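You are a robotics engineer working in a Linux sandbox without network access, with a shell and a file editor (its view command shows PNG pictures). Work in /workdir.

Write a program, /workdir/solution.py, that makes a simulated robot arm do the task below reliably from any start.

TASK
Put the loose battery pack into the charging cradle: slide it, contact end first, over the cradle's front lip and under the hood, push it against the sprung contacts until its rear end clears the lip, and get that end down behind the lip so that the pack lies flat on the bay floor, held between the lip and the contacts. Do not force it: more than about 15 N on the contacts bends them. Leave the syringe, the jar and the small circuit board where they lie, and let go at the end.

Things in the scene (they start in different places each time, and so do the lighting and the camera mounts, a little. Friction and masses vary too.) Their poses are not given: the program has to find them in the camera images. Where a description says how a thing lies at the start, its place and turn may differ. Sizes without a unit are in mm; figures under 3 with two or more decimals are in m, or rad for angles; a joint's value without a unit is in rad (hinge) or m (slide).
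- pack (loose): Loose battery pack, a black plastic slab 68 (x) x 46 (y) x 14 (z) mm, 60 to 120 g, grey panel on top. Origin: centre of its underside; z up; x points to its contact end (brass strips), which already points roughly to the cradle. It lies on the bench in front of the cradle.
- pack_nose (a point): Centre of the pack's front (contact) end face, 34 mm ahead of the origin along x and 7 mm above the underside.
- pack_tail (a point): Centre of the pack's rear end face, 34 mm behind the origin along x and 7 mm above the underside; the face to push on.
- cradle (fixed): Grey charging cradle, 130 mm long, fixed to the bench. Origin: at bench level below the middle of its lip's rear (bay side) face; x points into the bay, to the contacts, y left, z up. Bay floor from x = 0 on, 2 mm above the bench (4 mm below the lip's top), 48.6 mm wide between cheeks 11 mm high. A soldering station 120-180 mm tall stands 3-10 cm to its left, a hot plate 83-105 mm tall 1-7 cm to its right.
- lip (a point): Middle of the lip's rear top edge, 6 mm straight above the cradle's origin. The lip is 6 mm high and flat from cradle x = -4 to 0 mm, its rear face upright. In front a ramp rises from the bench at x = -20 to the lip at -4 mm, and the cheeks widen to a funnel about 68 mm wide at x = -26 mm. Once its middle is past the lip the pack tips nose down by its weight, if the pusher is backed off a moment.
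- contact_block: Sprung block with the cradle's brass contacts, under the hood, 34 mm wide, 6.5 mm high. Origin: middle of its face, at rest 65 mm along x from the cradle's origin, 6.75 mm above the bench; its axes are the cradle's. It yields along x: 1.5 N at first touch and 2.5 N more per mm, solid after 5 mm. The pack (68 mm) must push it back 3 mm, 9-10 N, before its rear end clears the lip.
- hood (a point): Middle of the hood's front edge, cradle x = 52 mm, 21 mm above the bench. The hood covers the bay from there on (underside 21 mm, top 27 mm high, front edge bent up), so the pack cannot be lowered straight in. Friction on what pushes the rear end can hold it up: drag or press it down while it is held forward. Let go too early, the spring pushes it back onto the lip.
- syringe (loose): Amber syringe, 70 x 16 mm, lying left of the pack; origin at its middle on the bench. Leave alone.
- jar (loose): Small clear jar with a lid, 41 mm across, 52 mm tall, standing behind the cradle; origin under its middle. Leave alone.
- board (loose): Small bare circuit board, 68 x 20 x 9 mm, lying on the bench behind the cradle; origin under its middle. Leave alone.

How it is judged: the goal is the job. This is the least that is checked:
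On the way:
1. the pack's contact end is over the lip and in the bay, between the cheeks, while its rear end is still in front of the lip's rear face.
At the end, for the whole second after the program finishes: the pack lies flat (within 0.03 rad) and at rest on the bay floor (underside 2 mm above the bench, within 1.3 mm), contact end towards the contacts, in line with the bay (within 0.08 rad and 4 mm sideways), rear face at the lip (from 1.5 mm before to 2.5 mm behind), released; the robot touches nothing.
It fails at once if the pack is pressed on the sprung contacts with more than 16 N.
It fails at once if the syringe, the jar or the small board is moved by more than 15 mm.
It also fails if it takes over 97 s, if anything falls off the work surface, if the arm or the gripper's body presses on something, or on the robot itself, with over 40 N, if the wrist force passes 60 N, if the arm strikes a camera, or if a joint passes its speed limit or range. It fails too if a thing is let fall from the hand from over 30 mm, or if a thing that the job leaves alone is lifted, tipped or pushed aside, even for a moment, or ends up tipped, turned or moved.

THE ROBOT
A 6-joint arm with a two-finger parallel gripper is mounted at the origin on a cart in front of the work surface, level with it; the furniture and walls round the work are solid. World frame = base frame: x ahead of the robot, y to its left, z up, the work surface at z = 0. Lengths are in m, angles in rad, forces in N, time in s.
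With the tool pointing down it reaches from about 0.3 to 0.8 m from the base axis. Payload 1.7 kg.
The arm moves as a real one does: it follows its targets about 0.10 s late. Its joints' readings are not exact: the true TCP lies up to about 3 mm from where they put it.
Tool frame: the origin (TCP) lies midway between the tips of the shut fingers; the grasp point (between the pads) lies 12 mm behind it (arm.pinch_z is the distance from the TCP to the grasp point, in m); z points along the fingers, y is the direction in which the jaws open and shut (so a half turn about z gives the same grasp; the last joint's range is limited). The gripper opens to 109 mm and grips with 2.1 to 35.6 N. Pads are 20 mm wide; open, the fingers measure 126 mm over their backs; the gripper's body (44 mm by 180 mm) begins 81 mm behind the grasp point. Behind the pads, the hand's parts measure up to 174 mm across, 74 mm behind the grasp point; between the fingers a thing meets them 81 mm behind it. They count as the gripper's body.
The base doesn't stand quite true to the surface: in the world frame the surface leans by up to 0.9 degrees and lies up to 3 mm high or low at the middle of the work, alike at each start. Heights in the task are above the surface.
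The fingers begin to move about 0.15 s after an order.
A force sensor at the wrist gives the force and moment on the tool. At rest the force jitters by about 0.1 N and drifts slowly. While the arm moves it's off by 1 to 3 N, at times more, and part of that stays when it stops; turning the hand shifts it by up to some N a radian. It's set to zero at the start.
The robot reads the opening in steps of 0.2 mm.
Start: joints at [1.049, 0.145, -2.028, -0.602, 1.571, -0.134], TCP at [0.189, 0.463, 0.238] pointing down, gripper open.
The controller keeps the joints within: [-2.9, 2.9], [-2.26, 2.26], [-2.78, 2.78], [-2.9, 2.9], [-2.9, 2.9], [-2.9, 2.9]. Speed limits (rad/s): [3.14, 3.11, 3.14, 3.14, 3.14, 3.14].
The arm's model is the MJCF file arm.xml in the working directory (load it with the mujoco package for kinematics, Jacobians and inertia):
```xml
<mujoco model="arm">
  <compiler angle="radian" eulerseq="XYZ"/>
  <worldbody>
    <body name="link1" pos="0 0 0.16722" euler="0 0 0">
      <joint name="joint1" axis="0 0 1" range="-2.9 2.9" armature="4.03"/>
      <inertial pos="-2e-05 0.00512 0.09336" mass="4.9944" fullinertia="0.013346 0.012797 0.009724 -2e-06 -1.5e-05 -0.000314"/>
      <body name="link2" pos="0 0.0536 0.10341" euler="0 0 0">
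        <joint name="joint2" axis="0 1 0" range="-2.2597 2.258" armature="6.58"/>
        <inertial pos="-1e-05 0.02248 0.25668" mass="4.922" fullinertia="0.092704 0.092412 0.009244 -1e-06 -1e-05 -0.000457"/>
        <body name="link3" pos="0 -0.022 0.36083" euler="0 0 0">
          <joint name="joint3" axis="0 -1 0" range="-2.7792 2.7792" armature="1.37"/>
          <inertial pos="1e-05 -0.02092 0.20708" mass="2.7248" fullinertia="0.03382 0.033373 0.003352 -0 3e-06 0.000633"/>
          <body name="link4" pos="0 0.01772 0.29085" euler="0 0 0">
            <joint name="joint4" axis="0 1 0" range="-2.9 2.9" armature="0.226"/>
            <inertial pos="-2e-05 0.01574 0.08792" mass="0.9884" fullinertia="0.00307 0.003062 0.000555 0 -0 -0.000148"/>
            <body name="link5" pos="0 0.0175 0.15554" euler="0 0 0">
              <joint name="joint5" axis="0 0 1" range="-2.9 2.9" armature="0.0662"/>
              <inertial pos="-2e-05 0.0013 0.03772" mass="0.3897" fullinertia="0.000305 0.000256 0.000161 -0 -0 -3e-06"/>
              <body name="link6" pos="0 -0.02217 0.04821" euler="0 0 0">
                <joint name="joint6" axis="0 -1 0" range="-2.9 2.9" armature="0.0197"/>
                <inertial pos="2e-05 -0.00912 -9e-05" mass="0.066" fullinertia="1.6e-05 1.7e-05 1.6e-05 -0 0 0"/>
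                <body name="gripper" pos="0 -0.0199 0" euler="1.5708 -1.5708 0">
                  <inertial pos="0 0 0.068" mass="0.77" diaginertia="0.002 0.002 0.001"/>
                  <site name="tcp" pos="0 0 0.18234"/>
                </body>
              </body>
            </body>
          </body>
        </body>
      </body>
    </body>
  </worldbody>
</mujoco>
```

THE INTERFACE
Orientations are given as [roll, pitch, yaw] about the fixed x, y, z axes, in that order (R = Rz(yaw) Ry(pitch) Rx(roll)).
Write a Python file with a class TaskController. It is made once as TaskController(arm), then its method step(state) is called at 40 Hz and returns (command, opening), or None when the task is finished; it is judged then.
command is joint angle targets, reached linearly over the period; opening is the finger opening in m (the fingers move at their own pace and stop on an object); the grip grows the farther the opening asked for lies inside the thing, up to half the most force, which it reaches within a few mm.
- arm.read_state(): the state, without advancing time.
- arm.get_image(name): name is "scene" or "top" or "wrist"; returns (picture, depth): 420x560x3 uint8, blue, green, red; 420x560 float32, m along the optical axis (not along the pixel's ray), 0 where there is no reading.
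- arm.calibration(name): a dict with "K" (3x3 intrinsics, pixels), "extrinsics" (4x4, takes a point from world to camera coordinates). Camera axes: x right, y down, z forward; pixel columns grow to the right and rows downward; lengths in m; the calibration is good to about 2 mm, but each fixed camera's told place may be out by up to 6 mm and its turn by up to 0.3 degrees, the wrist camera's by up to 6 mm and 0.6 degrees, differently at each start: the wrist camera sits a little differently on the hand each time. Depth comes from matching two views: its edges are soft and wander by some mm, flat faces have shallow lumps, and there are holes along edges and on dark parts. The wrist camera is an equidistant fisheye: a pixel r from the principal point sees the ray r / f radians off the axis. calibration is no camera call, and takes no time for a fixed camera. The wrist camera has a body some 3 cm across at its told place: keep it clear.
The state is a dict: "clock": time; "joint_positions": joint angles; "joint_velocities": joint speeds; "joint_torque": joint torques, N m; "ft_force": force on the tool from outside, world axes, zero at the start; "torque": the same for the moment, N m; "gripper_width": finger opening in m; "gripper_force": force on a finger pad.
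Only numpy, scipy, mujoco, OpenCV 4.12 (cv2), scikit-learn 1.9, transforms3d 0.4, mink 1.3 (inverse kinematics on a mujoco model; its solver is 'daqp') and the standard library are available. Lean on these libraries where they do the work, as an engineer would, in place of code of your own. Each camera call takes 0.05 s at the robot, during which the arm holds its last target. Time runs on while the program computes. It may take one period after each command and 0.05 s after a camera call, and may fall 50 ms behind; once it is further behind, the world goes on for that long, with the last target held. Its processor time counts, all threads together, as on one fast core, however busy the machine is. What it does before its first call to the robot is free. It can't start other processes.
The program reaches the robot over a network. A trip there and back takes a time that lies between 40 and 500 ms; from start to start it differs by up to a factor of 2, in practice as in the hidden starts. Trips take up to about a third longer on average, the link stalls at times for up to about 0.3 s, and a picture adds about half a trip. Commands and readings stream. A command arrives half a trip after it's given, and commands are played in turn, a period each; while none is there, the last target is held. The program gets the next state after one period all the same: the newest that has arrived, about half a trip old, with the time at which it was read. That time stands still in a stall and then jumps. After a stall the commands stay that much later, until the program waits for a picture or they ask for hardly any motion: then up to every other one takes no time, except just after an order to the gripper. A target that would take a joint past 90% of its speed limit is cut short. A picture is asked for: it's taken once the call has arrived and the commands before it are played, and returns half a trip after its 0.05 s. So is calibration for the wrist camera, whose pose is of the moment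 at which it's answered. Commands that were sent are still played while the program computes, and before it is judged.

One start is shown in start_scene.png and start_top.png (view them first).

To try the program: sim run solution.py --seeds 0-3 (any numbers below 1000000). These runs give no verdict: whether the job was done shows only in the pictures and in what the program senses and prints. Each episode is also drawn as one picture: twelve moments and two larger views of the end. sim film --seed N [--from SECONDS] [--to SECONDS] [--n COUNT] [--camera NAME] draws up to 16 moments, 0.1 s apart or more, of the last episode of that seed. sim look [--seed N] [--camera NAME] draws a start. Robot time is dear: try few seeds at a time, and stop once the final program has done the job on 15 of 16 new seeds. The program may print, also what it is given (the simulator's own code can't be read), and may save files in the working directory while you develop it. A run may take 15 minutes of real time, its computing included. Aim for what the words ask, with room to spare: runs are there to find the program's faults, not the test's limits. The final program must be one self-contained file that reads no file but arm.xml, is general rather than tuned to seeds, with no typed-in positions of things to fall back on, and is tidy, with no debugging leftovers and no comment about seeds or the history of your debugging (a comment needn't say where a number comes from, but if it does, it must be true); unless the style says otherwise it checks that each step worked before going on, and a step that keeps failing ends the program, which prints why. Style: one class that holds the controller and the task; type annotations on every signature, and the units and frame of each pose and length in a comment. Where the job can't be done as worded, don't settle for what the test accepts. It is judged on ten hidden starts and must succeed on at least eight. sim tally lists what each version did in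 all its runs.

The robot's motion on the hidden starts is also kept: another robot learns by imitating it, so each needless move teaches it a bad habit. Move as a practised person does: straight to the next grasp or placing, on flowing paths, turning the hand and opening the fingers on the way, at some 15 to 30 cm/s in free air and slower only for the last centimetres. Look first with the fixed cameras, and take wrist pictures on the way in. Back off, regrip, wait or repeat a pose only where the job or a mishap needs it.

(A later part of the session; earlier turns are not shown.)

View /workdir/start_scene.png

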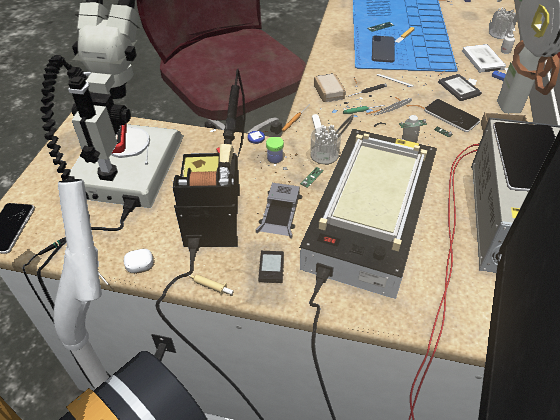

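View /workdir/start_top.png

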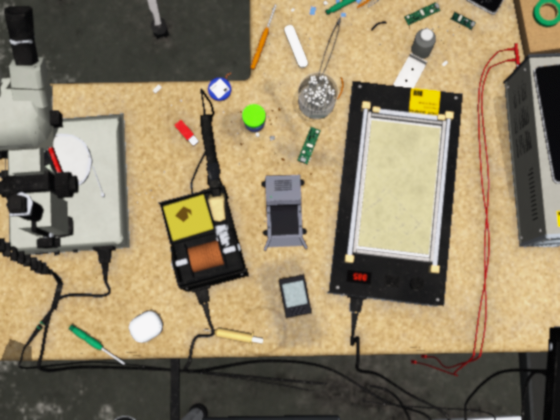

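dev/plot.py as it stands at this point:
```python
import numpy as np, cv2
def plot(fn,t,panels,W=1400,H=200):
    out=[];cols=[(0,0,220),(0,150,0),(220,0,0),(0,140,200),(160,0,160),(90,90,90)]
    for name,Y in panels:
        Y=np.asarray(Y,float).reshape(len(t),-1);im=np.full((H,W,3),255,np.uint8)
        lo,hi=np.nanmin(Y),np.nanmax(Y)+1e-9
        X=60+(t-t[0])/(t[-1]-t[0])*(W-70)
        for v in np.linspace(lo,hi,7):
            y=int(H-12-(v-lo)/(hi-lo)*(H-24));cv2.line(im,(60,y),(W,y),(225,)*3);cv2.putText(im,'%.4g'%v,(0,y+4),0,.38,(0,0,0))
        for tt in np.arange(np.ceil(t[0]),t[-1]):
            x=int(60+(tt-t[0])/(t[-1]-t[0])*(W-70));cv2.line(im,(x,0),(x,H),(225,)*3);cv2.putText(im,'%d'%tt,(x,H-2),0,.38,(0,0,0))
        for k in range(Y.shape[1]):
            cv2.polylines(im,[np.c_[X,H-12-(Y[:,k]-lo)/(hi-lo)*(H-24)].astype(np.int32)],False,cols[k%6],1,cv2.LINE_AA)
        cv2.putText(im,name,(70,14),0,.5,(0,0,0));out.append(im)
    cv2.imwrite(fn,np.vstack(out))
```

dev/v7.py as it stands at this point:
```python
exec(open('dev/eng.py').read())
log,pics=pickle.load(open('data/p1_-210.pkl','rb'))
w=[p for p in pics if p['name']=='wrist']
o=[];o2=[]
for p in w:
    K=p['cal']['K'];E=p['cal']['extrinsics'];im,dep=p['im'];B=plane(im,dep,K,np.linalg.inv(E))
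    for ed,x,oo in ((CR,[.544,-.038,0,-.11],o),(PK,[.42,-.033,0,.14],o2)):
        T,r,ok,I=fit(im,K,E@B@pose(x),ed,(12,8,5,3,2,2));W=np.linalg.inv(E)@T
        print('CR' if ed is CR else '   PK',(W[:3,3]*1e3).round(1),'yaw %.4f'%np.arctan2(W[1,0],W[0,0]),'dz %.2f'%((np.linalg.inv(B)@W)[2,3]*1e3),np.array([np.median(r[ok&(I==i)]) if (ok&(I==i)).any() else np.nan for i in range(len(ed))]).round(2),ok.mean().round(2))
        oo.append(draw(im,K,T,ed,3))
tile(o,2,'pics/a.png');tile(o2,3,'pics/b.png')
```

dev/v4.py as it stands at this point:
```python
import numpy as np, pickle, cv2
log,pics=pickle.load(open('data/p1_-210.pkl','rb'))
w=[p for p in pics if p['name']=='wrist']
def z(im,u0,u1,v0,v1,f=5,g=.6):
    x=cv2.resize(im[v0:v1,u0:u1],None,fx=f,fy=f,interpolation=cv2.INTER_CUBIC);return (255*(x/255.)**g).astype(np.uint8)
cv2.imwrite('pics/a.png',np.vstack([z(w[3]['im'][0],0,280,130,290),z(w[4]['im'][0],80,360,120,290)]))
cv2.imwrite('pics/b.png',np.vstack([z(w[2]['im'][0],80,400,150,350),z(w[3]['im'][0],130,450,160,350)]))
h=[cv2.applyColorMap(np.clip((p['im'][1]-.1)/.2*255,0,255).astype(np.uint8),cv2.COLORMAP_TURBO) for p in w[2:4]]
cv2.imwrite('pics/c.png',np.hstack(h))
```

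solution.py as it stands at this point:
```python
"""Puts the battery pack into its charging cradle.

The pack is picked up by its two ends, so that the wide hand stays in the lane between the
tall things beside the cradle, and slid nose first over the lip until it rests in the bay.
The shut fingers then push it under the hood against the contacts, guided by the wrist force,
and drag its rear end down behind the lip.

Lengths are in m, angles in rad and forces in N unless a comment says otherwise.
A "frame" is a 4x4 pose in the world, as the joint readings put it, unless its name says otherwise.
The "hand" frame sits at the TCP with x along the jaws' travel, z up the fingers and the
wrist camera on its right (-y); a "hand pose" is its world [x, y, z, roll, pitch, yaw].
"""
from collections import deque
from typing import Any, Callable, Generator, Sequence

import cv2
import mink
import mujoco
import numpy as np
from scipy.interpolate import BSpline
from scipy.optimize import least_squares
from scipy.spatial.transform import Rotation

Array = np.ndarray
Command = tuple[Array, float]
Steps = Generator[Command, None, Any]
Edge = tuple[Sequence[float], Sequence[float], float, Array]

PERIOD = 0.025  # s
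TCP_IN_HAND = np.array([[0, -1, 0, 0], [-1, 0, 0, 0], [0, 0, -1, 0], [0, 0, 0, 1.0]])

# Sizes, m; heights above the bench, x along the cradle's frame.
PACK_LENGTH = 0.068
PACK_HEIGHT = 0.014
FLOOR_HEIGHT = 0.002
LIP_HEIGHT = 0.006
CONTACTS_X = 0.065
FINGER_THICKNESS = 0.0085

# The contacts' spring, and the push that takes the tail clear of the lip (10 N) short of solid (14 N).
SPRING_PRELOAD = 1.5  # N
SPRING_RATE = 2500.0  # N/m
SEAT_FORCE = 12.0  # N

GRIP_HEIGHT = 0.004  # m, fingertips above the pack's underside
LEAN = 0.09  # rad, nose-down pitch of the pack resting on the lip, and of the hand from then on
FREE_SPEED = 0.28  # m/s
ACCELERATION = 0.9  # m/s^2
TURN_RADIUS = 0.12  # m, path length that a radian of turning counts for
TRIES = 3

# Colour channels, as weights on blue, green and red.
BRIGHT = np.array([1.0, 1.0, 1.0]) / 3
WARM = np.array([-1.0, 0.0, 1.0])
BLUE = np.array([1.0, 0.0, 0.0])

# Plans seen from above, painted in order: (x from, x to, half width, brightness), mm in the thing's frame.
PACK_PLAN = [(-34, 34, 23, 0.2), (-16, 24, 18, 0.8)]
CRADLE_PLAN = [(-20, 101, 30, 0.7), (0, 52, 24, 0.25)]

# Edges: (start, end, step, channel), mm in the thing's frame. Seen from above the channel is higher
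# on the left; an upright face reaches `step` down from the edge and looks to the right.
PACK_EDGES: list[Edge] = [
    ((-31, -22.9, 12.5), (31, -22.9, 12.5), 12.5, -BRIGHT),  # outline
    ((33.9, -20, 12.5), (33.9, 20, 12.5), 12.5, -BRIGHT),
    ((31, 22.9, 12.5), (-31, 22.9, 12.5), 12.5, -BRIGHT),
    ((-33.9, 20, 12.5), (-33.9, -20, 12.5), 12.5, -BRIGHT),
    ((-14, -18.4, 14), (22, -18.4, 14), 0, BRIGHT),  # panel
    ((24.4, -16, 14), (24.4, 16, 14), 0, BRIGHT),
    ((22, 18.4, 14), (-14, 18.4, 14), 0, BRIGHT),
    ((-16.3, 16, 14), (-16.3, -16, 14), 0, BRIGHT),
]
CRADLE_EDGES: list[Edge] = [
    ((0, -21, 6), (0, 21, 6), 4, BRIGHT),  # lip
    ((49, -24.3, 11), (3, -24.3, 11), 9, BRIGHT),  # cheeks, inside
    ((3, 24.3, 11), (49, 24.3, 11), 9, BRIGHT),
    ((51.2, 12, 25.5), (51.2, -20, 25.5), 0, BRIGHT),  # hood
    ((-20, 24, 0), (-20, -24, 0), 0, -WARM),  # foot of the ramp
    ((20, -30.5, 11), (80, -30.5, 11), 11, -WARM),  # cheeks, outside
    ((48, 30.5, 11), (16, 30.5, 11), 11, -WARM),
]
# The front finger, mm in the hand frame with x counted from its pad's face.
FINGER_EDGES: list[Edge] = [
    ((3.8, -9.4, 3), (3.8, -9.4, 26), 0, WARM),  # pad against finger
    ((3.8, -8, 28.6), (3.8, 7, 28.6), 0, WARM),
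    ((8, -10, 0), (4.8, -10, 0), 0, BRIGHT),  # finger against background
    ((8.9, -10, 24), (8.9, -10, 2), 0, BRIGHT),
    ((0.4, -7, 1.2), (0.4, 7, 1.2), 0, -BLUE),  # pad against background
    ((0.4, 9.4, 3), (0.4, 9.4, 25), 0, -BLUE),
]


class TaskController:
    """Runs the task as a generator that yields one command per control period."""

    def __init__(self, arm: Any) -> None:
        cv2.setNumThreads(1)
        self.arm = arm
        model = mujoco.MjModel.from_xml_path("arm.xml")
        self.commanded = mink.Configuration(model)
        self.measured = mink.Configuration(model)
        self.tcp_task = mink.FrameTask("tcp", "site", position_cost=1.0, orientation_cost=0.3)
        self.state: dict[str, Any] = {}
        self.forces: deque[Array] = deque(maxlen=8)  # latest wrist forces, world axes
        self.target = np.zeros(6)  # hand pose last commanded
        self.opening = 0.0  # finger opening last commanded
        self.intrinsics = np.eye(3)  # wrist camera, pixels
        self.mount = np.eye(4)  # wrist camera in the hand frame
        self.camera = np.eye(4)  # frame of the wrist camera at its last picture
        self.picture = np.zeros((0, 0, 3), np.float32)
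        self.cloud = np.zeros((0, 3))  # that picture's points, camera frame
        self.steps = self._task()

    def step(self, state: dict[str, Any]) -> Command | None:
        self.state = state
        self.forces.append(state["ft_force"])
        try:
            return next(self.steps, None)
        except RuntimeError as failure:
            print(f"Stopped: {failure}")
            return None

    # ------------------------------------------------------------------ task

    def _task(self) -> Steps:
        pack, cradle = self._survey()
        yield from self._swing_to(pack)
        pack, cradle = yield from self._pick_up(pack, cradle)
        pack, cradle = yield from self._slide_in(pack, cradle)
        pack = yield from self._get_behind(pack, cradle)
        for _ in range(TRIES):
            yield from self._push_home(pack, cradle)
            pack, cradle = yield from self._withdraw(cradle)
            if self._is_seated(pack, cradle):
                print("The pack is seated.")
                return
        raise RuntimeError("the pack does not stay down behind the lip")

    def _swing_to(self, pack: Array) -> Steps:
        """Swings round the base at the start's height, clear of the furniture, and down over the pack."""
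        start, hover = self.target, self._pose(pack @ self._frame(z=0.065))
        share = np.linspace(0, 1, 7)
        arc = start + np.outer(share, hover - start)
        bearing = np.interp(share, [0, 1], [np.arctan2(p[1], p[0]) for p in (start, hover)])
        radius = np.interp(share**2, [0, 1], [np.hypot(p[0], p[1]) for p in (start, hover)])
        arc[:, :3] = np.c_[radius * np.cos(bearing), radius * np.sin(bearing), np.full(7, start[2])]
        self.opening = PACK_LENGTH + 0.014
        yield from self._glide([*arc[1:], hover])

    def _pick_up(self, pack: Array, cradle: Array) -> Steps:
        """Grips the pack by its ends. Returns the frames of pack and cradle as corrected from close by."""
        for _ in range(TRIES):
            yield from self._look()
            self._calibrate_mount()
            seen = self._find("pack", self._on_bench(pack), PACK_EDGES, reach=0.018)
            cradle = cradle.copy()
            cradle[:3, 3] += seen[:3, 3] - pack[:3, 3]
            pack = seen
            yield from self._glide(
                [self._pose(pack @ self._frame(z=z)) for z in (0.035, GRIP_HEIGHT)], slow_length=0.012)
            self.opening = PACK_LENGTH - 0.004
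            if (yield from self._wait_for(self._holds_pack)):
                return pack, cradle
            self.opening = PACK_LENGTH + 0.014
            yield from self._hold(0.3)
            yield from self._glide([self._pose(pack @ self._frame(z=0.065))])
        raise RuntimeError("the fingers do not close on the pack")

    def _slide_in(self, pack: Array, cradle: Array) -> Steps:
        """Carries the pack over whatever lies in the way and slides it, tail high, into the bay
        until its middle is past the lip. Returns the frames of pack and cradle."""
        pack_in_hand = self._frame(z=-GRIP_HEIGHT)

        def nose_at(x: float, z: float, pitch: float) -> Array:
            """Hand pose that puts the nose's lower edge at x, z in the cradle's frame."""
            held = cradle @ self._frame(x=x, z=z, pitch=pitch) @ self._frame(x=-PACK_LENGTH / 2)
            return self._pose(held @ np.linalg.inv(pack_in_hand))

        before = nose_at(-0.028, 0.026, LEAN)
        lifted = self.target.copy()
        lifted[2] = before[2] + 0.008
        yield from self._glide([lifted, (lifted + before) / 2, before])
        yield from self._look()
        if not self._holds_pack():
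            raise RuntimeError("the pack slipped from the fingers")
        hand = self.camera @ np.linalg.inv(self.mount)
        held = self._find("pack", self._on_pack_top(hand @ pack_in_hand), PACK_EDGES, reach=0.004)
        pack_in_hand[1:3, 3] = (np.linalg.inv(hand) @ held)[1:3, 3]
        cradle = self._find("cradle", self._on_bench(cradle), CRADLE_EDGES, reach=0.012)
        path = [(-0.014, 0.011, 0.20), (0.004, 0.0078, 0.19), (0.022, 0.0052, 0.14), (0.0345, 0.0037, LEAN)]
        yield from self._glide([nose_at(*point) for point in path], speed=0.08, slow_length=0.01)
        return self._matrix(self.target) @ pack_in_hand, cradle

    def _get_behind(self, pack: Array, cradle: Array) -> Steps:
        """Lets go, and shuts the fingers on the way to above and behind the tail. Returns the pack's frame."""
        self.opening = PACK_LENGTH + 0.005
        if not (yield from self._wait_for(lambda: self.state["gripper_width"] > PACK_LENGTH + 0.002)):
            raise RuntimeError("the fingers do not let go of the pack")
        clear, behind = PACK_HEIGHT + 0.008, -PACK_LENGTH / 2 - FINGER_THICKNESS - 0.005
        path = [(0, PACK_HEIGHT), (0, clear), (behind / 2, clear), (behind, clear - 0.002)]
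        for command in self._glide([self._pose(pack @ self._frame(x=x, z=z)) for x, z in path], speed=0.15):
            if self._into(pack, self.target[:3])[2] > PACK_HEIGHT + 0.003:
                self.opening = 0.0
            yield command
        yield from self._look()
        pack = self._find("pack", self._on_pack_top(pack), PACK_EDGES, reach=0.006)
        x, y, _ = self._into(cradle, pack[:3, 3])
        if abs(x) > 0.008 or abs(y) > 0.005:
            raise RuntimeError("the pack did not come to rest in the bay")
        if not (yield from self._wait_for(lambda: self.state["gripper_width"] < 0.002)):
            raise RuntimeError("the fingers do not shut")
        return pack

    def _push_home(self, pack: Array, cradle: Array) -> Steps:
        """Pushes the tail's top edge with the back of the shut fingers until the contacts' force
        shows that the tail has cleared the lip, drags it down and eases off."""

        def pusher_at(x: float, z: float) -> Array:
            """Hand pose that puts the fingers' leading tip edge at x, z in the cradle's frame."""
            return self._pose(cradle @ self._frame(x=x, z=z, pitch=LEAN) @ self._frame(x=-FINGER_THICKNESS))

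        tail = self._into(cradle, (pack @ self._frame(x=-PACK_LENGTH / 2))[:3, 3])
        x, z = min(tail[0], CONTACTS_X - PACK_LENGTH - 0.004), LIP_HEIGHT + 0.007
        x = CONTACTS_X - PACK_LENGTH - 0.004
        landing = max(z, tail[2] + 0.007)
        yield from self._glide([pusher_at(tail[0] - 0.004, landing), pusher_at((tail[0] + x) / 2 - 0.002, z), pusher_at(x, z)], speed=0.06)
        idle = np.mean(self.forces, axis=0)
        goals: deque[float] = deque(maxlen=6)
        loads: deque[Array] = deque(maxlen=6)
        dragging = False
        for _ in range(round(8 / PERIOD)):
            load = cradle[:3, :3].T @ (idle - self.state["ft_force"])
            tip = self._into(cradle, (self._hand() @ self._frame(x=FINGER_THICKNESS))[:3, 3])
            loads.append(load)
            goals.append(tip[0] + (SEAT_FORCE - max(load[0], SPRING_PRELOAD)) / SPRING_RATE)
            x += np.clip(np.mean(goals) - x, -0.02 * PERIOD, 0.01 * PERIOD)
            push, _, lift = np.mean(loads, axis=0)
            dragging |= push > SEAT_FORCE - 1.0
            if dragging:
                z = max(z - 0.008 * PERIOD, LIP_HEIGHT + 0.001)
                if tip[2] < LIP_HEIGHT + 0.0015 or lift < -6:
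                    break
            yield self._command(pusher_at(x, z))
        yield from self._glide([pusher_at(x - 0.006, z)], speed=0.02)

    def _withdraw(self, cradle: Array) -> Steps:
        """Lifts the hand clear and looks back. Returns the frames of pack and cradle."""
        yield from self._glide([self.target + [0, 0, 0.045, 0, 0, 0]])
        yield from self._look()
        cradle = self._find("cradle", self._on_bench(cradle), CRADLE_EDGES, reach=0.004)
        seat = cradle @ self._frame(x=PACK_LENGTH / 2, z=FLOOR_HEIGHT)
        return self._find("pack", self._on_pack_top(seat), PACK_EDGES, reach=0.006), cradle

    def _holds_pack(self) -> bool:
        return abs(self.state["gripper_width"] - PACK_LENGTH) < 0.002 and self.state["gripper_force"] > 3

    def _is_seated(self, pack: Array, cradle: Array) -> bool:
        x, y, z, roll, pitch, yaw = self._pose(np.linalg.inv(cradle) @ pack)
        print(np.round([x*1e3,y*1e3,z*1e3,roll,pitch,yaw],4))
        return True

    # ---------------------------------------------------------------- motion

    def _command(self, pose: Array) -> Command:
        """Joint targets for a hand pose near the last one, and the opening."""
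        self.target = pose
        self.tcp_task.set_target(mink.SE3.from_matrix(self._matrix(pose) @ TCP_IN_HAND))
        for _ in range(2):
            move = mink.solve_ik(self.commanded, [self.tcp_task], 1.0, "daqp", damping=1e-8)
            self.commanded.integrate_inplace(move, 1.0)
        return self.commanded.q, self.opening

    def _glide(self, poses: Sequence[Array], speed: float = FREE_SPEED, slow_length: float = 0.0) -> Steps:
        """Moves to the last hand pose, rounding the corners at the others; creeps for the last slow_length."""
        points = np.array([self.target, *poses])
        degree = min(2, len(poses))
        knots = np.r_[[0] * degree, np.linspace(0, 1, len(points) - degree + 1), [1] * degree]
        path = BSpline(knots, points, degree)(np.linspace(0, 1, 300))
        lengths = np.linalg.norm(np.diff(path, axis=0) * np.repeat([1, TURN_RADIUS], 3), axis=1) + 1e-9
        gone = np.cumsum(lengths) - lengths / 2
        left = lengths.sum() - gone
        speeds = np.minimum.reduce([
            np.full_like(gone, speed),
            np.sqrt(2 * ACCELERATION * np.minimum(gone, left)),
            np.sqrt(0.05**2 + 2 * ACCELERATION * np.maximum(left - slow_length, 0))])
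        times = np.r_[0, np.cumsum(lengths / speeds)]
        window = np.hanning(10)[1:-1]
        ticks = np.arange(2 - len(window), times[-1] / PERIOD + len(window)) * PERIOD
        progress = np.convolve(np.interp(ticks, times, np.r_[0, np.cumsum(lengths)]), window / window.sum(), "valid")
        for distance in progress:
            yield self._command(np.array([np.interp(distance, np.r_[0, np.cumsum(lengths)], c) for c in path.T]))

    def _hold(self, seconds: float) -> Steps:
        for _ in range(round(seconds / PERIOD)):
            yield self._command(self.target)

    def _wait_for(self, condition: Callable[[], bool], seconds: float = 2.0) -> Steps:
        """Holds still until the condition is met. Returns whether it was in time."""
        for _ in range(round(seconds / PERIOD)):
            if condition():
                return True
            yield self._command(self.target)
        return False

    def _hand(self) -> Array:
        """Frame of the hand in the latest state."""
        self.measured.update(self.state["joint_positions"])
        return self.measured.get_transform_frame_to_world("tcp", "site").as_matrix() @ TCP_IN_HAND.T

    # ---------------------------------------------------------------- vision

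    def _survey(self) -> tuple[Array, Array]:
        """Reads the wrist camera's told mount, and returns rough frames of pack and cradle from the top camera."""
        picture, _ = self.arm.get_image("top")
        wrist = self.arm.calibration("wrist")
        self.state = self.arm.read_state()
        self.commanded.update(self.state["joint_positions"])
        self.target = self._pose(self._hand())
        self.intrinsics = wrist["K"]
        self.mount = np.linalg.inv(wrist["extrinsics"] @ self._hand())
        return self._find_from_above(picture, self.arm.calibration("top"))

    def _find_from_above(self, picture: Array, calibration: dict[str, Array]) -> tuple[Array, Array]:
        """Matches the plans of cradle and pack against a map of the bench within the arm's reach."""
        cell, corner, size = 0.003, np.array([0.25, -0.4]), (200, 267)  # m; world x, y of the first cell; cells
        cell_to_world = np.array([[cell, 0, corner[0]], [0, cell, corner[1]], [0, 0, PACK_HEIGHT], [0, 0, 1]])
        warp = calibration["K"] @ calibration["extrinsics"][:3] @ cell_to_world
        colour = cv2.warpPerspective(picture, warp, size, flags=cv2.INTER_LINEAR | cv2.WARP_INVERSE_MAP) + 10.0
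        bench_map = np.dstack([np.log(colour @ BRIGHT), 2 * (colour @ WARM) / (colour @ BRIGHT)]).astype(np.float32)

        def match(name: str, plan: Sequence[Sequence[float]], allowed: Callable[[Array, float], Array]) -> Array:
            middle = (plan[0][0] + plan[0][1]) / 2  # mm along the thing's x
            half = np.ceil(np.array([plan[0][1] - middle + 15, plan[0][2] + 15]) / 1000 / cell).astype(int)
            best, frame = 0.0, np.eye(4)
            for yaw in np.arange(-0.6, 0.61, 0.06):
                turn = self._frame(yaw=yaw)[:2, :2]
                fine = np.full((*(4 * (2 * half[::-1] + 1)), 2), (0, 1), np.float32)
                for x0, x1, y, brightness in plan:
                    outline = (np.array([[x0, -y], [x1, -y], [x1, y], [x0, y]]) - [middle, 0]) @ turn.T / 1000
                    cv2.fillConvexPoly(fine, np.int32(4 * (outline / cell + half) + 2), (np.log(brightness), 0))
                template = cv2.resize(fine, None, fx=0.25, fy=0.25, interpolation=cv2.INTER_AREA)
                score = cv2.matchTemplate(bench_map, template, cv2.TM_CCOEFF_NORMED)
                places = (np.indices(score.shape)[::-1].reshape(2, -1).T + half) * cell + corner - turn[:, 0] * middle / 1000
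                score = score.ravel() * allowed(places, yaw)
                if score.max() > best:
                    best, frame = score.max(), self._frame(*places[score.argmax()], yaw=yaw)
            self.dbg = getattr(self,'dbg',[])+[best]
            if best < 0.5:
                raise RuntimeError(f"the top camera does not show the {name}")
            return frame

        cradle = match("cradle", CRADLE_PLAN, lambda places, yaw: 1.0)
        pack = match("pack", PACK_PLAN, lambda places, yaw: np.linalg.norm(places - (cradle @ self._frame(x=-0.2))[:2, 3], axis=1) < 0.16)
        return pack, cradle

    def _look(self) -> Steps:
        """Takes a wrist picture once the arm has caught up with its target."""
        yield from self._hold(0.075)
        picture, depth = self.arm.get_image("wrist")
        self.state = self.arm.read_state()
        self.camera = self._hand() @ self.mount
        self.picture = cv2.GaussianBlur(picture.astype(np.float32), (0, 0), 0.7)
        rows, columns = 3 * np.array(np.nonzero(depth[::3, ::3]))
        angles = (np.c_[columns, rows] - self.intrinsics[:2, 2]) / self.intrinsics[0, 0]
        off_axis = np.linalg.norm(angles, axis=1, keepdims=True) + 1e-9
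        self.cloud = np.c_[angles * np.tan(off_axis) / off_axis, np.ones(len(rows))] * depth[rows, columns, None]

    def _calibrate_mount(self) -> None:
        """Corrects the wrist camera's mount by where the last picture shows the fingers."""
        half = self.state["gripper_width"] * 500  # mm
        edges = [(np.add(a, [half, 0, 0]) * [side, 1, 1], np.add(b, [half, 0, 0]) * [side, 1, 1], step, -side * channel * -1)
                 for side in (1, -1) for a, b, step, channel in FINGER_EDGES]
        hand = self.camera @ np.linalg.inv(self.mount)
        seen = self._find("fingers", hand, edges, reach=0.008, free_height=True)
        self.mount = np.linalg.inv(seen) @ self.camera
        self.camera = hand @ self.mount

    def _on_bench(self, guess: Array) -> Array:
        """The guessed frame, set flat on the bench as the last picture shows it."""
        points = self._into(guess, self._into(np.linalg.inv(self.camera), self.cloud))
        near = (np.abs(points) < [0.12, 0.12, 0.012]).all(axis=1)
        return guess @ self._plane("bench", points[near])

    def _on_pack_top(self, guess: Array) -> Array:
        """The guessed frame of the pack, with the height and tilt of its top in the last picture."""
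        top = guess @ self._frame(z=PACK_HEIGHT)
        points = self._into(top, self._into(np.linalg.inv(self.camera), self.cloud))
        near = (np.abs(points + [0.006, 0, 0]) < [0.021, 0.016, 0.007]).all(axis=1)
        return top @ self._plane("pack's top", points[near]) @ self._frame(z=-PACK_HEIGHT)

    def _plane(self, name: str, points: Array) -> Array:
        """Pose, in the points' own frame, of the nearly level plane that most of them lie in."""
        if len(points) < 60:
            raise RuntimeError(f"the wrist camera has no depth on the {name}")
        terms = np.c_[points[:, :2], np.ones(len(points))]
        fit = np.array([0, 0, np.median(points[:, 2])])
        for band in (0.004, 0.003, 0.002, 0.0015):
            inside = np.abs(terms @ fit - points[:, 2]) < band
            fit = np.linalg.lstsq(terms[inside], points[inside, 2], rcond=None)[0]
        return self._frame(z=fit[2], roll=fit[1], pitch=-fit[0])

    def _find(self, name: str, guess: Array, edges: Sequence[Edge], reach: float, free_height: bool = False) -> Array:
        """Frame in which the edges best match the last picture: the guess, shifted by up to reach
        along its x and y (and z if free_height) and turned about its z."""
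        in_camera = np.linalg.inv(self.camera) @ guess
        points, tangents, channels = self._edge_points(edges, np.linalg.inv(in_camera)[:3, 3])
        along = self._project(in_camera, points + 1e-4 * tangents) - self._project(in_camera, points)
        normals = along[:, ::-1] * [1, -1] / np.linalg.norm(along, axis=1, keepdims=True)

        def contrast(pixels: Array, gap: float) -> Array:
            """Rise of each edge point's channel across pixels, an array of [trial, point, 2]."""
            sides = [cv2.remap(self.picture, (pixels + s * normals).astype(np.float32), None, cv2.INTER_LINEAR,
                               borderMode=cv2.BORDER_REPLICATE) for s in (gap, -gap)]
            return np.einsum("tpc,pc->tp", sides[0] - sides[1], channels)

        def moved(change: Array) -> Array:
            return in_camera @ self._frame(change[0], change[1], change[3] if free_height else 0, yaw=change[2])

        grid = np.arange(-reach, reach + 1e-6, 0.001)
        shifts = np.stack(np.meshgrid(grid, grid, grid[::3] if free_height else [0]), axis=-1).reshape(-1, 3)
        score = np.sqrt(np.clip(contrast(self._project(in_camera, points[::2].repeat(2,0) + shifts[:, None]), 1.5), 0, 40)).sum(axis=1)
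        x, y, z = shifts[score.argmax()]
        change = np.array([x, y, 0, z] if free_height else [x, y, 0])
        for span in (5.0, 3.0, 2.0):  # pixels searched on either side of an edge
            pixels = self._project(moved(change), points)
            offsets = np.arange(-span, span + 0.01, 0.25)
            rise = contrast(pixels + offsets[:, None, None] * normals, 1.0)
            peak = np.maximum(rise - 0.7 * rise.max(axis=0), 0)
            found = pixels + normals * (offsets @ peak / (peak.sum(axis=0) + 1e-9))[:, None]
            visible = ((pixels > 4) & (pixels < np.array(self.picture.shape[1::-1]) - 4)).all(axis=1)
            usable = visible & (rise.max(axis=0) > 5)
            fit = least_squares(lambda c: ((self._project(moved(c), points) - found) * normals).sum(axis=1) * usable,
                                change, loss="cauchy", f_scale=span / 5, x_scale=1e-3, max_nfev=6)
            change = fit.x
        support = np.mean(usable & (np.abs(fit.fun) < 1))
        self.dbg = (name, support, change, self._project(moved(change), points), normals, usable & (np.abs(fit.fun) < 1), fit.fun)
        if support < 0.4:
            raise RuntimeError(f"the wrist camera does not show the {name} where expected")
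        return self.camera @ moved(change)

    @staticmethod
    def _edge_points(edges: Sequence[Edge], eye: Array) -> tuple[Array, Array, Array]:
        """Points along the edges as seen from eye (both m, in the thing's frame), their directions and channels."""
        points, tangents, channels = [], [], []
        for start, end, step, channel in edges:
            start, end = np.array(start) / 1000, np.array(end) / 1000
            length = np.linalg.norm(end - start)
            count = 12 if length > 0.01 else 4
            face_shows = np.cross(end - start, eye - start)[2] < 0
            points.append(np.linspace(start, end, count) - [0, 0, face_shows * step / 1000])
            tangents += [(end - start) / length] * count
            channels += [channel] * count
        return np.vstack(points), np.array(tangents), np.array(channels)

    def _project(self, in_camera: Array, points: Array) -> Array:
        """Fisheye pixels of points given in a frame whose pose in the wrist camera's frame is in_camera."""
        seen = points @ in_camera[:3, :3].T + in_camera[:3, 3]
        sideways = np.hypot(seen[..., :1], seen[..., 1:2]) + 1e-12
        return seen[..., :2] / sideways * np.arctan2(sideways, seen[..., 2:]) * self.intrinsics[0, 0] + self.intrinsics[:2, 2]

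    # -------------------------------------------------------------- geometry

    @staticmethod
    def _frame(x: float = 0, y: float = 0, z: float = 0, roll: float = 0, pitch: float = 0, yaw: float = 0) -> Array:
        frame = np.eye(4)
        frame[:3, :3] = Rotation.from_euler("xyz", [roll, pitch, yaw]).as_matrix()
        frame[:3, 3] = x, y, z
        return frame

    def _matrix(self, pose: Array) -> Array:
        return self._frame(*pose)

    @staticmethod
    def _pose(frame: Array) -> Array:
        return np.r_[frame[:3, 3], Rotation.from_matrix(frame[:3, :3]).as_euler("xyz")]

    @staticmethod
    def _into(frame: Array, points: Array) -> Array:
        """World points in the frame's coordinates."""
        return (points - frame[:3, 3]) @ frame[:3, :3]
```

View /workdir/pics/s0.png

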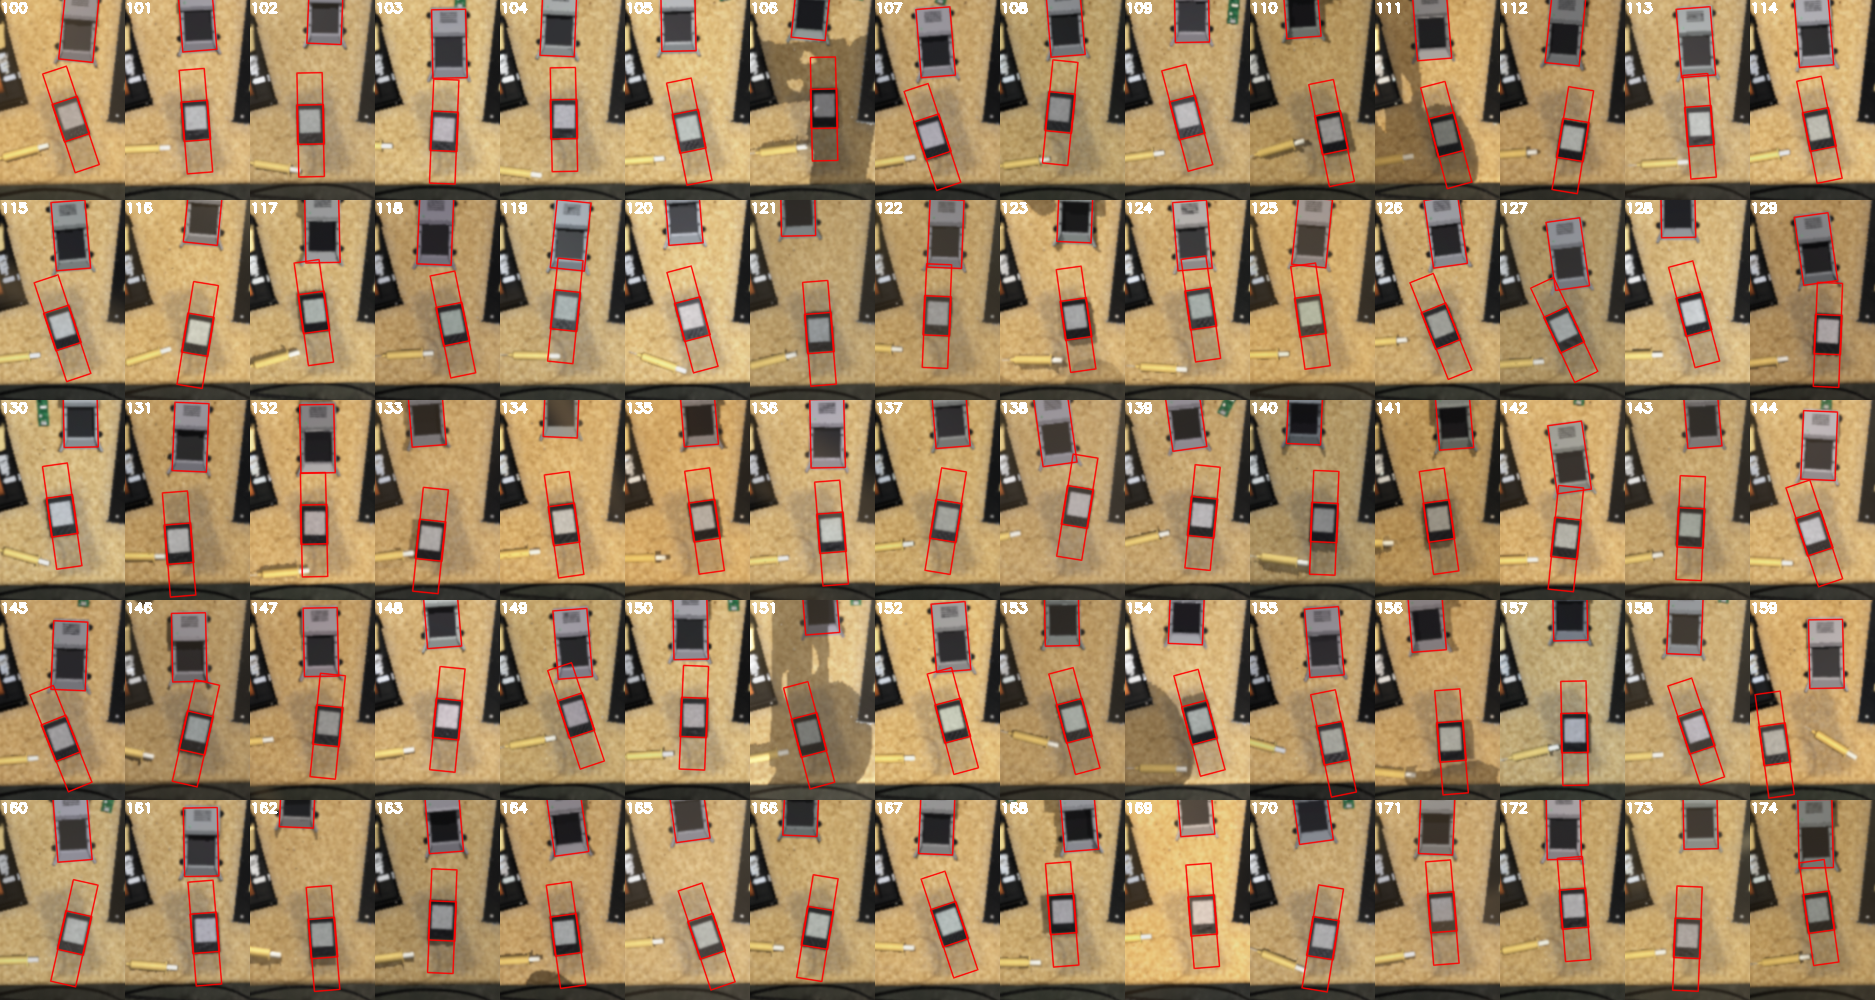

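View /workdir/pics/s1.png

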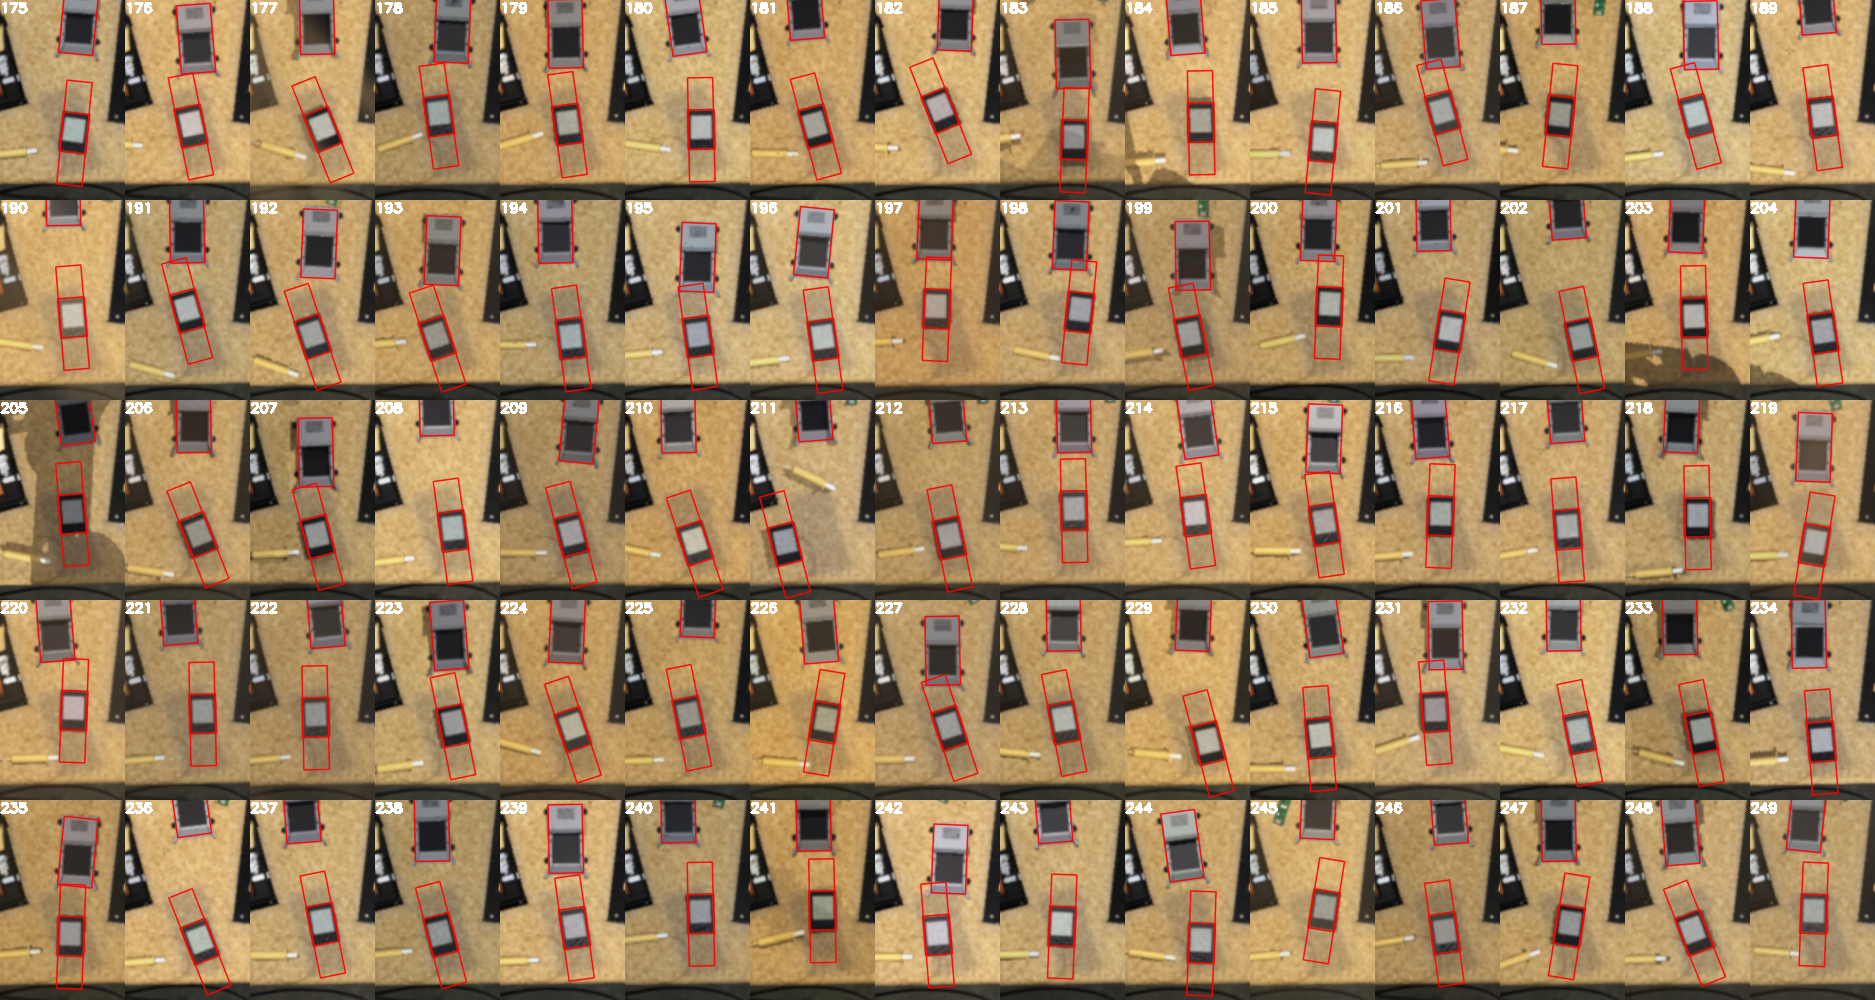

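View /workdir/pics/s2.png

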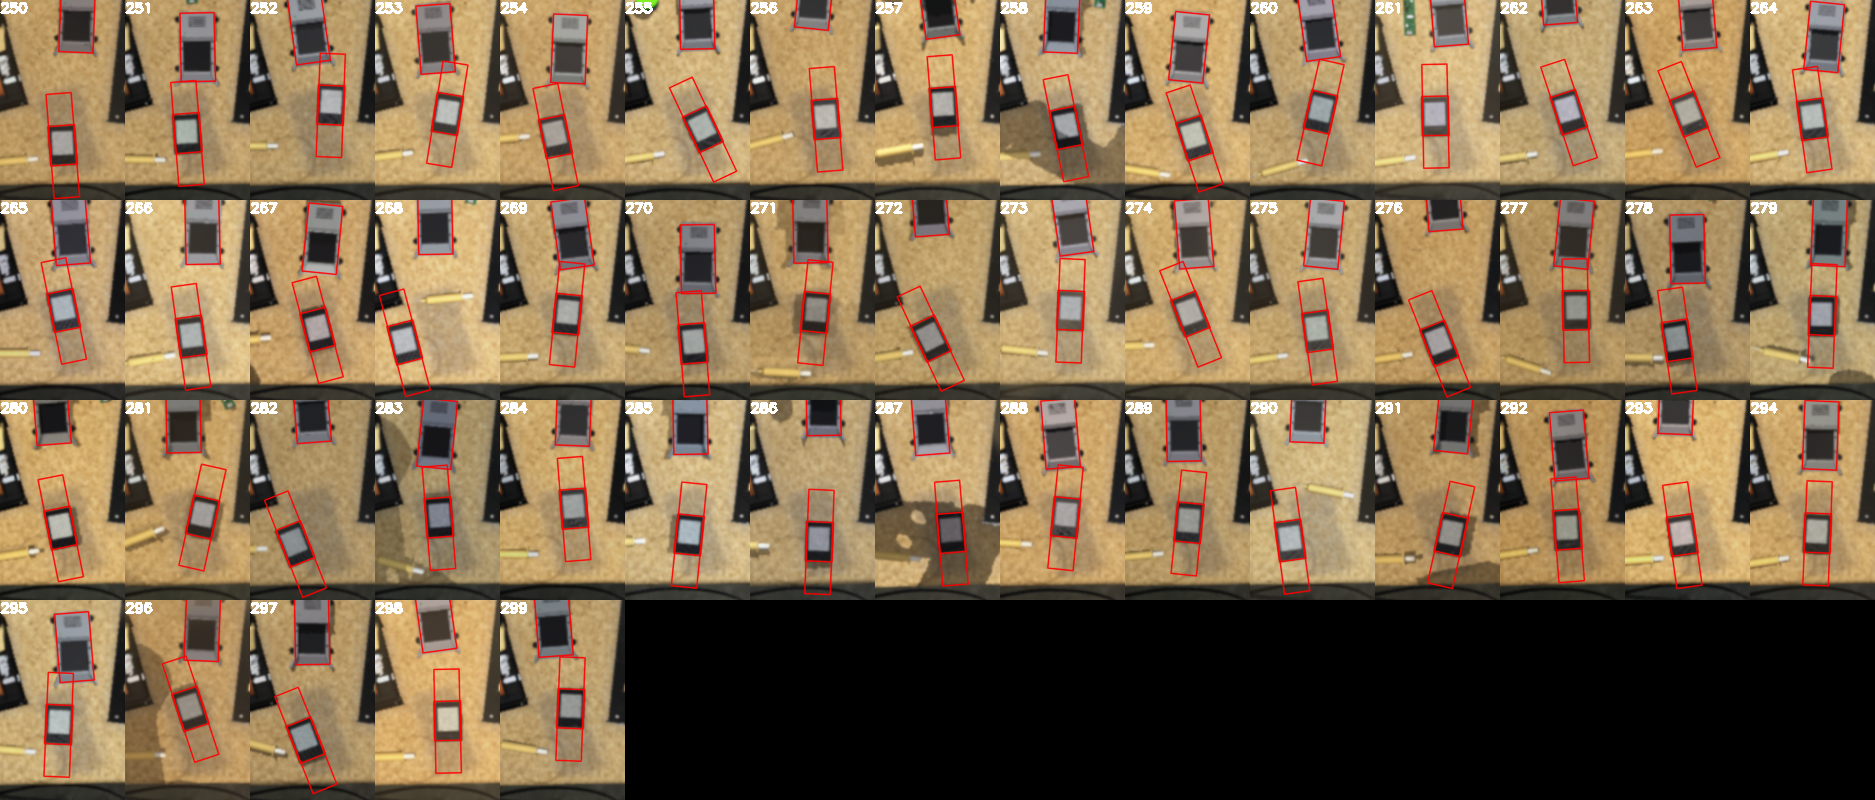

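```bash
cd /workdir; python - <<'E'
s=open('solution.py').read()
def rep(a,b):
    global s
    assert s.count(a)==1,a
    s=s.replace(a,b)
rep("-side * channel * -1","side * channel")
rep('''        pack, cradle = self._survey()
        yield from self._swing_to(pack)
        pack, cradle = yield from self._pick_up(pack, cradle)
        pack, cradle = yield from self._slide_in(pack, cradle)
''','''        pack, cradle, grasp = self._survey()
        yield from self._swing_to(self._pose(pack @ grasp @ self._frame(z=HOVER)))
        cradle = yield from self._pick_up(pack, cradle, grasp)
        pack, cradle = yield from self._slide_in(cradle, grasp)
''')
rep('''    def _swing_to(self, pack: Array) -> Steps:
        """Swings round the base at the start's height, clear of the furniture, and down over the pack."""
        start, hover = self.target, self._pose(pack @ self._frame(z=0.065))
''','''    def _swing_to(self, hover: Array) -> Steps:
        """Swings round the base at the start's height, clear of the furniture, and down to a hand pose."""
        start = self.target
''')
rep('''    def _pick_up(self, pack: Array, cradle: Array) -> Steps:
        """Grips the pack by its ends. Returns the frames of pack and cradle as corrected from close by."""''','''    def _pick_up(self, pack: Array, cradle: Array, grasp: Array) -> Steps:
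        """Grips the pack by its ends, with the hand at grasp in the pack's frame.
        Returns the cradle's frame, rid of the top camera's error as it showed at the pack."""''')
rep("[self._pose(pack @ self._frame(z=z)) for z in (0.035, GRIP_HEIGHT)]","[self._pose(pack @ grasp @ self._frame(z=z)) for z in (HOVER / 2, 0)]")
rep("                return pack, cradle\n","                return cradle\n")
rep("self._pose(pack @ self._frame(z=0.065))])","self._pose(pack @ grasp @ self._frame(z=HOVER))])")
rep("def _slide_in(self, pack: Array, cradle: Array)","def _slide_in(self, cradle: Array, grasp: Array)")
rep("pack_in_hand = self._frame(z=-GRIP_HEIGHT)","pack_in_hand = np.linalg.inv(grasp)")
rep("LEAN = 0.09","HOVER = 0.06  # m, from the grasp back to where the wrist camera looks at the pack\nLEAN = 0.09")
rep('''        path = [(0, PACK_HEIGHT), (0, clear), (behind / 2, clear), (behind, clear - 0.002)]
        for command in self._glide([self._pose(pack @ self._frame(x=x, z=z)) for x, z in path], speed=0.15):
''','''        out = self._pose(self._frame(*pack[:3, 2] * (clear - GRIP_HEIGHT)) @ self._matrix(self.target))
        back = self._pose(pack @ self._frame(x=behind, z=clear - 0.002))
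        for command in self._glide([(self.target + out) / 2, out, (out + back) / 2, back], speed=0.15):
''')
rep('''    def _survey(self) -> tuple[Array, Array]:
        """Reads the wrist camera's told mount, and returns rough frames of pack and cradle from the top camera."""
        picture, _ = self.arm.get_image("top")
''','''    def _survey(self) -> tuple[Array, Array, Array]:
        """Reads the wrist camera's told mount and looks from the top.
        Returns rough frames of pack and cradle, and the grasp (the hand in the pack's frame)."""
        picture, depth = self.arm.get_image("top")
        top = self.arm.calibration("top")
''')
rep('''        return self._find_from_above(picture, self.arm.calibration("top"))
''','''        pack, cradle = self._find_from_above(picture, top)
        rows, columns = np.nonzero(depth)
        seen = np.c_[columns, rows, np.ones(len(rows))] @ np.linalg.inv(top["K"]).T * depth[rows, columns, None]
        return pack, cradle, self._choose_grasp(self._into(top["extrinsics"] @ pack, seen))

    def _choose_grasp(self, points: Array) -> Array:
        """The hand in the pack's frame: upright, or leaning right as far as its body needs
        to clear tall things among the points (pack's frame) on its left."""
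        x, y, z = points.T
        beside = np.sort(y[(np.abs(x) < BODY_HALF_LENGTH + 0.008) & (y > -0.03) & (z > BODY_HEIGHT - 0.01)])
        room = beside[5] if len(beside) > 5 else np.inf  # the nearest few may be stray readings
        shift = 0.02  # m of sideways shift along the pack's ends per rad of lean
        lean = np.clip((BODY_HALF_WIDTH + 0.008 - room) / (BODY_HEIGHT + shift), 0, 0.35)
        print('room',room,lean)
        return self._frame(y=-shift * lean, z=GRIP_HEIGHT + 0.008 * lean, roll=lean)
''')
rep("FINGER_THICKNESS = 0.0085\n","FINGER_THICKNESS = 0.0085\nBODY_HALF_LENGTH, BODY_HALF_WIDTH, BODY_HEIGHT = 0.09, 0.022, 0.086  # hand frame; height above the TCP\n")
rep("            self.dbg = getattr(self,'dbg',[])+[best]\n","")
open('solution.py','w').write(s)
E
cat > dev/run.py <<'E'
import pickle, time, os, numpy as np
ns={}; exec(open('/workdir/solution.py').read(),ns)
Base=ns['TaskController']
class Spy:
    def __init__(s,arm,o): s.a=arm;s.o=o;s.pinch_z=arm.pinch_z
    def read_state(s): return s.a.read_state()
    def calibration(s,n):
        c=s.a.calibration(n);s.o.cals[n]=c;return c
    def get_image(s,n):
        im=s.a.get_image(n);s.o.pics.append(dict(name=n,im=im,s=s.a.read_state(),target=s.o.target.copy(),fits=[],i=len(s.o.log)));return im
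class TaskController(Base):
    def __init__(self,arm):
        self.pics=[];self.log=[];self.cals={}
        super().__init__(Spy(arm,self))
    def _find(self,name,guess,*a,**k):
        t=time.process_time();self.dbg=None;F=None
        try:
            F=super()._find(name,guess,*a,**k);return F
        finally:
            self.pics[-1]['fits'].append((self.dbg,guess,F,self.camera.copy(),self.mount.copy()))
            if F is not None: print('%.2f %-7s sup %.2f'%(self.state['clock'],name,self.dbg[1]),'change',(self.dbg[2]*1e3).round(1),'pose',(self._pose(F)*1e3).round(1),'cpu %.3f'%(time.process_time()-t))
    def step(self,s):
        r=super().step(s)
        g=self.steps.gi_yieldfrom if self.steps.gi_frame else None
        self.log.append((s,self.target.copy(),self.opening,g.__name__ if g else ''))
        if r is None:
            k=int(abs(self.cals['top']['extrinsics'][0,3])*1e6)
            pickle.dump((self.log,self.pics,self.cals),open('/workdir/data/r_%d.pkl'%k,'wb'));print('saved',k)
        return r
E
cat > dev/show.py <<'E'
exec(open('dev/eng.py').read())
import sys;sys.path[:0]=['.','dev'];import solution as S;from plot import plot
c=S.TaskController(None)
log,pics,cals=pickle.load(open('data/r_%s.pkl'%sys.argv[1],'rb'))
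o=[];cr=None
for p in pics[1:]:
    x=cv2.resize(p['im'][0][100:360,20:440],None,fx=2,fy=2,interpolation=cv2.INTER_CUBIC);x=(255*(x/255.)**.7).astype(np.uint8)
    for d,g,F,cam,mo in p['fits']:
        if d is None: continue
        if d[0]=='cradle' and cr is None: cr=F
        for u,k in zip(d[3],d[5]): cv2.circle(x,tuple((((u-[20,100]+.5)*2-.5)*16).astype(int)),20,(0,255,0) if k else (0,0,255),-1,cv2.LINE_AA,4)
    o.append(x);print('settle',(fk(p['s']['joint_positions'])[:3,3]-p['target'][:3])*1e3)
tile(o,2,'pics/a.png')
if cr is None: cr=np.eye(4)
ph=[l[3] for l in log];t=np.array([l[0]['clock'] for l in log]);print([(ph[i],round(t[i],2)) for i in range(len(ph)) if i==0 or ph[i]!=ph[i-1]])
def tip(H): return c._into(cr,(H@c._frame(x=.0085))[:3,3])*1e3
M=np.array([tip(fk(l[0]['joint_positions'])@S.TCP_IN_HAND.T) for l in log]);C=np.array([tip(c._frame(*l[1])) for l in log])
F=np.array([cr[:3,:3].T@l[0]['ft_force'] for l in log]);G=np.array([[l[0]['gripper_width']*1e3,l[2]*1e3,l[0]['gripper_force']] for l in log])
a=ph.index('_pick_up');plot('pics/b.png',t[a:],[('F',F[a:]),('x',np.c_[M[a:,0],C[a:,0]]),('z',np.c_[M[a:,2],C[a:,2]]),('grip',G[a:])],H=170)
if '_push_home' in ph:
    a=ph.index('_push_home')+20;b=len(ph)-ph[::-1].index('_push_home')+12
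    plot('pics/c.png',t[a:b],[('F',F[a:b]),('x',np.clip(np.c_[M[a:b,0],C[a:b,0]],-10,20)),('z',np.clip(np.c_[M[a:b,2],C[a:b,2]],0,16)),('y',np.c_[M[a:b,1],C[a:b,1]])],H=220)
    cv2.imwrite('pics/b.png',np.vstack([cv2.imread('pics/b.png'),cv2.imread('pics/c.png')]))
E
cat > dev/off.py <<'E'
exec(open('dev/eng.py').read())
import sys,time;sys.path[:0]=['.','dev'];import solution as S
log,pics=pickle.load(open('data/p1_-210.pkl','rb'));w=[p for p in pics if p['name']=='wrist']
class A:
    pinch_z=.0115
    def get_image(s,n): return pics[0]['im'] if n=='top' else s.p['im']
    def calibration(s,n): return pics[0]['cal'] if n=='top' else s.p['cal']
    def read_state(s): return s.p['s1']
a=A()
for a.p in w[1:4]:
    c=S.TaskController(a);pack,cr,g=c._survey();t=time.process_time()
    list(c._look());t=time.process_time();c._calibrate_mount();print(c.dbg[:3],time.process_time()-t)
    for n,F,e in (('p',pack,S.PACK_EDGES),('c',cr,S.CRADLE_EDGES)):
        t=time.process_time();G=c._find(n,c._on_bench(F),e,.018);print(c.dbg[:3],c._pose(G),time.process_time()-t)
        if n=='p':print('   top',c._pose(np.linalg.inv(G)@c._on_pack_top(G)))
E
python dev/off.py
```

```text
room 0.06169468706191964 0.0
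('fingers', np.float64(0.765625), array([-0.0027,  0.0045,  0.0057,  0.0007])) 0.11175747400000002
('p', np.float64(1.0), array([-0.0023,  0.0011,  0.0178])) [ 0.4276 -0.0392 -0.0003 -0.0024 -0.0088  0.1378] 0.0781551410000001
   top [ 0.0001  0.0001  0.0002  0.0046 -0.005  -0.    ]
('c', np.float64(0.8571428571428571), array([-0.0012, -0.    ,  0.0127])) [ 0.5476 -0.044   0.0008 -0.0007 -0.0098 -0.1073] 0.06463834400000001
room 0.06169468706191964 0.0
('fingers', np.float64(0.6328125), array([-0.0026,  0.0045,  0.0066,  0.0007])) 0.10941255300000008
('p', np.float64(1.0), array([-0.0027,  0.0004,  0.0186])) [ 0.4273 -0.04    0.0008 -0.0033 -0.0112  0.1386] 0.07935099100000009
   top [ 0.0001  0.      0.0003  0.0001 -0.0036  0.    ]
('c', np.float64(0.8333333333333334), array([-0.0015, -0.0011,  0.0131])) [ 0.5471 -0.0451  0.0024 -0.0011 -0.0133 -0.1069] 0.07753770799999993
room 0.06169468706191964 0.0
('fingers', np.float64(0.625), array([-0.0026,  0.005 ,  0.0078, -0.0004])) 0.11343910399999979
('p', np.float64(0.96875), array([-0.0034,  0.0015,  0.0169])) [ 0.4265 -0.0389 -0.0005 -0.0018 -0.0076  0.1369] 0.06730057499999997
   top [-0.     -0.      0.0001 -0.0032  0.0013  0.    ]
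('c', np.float64(1.0), array([-0.0024, -0.0002,  0.0124])) [ 0.5464 -0.044   0.0004  0.     -0.008  -0.1076] 0.06561071500000004
```

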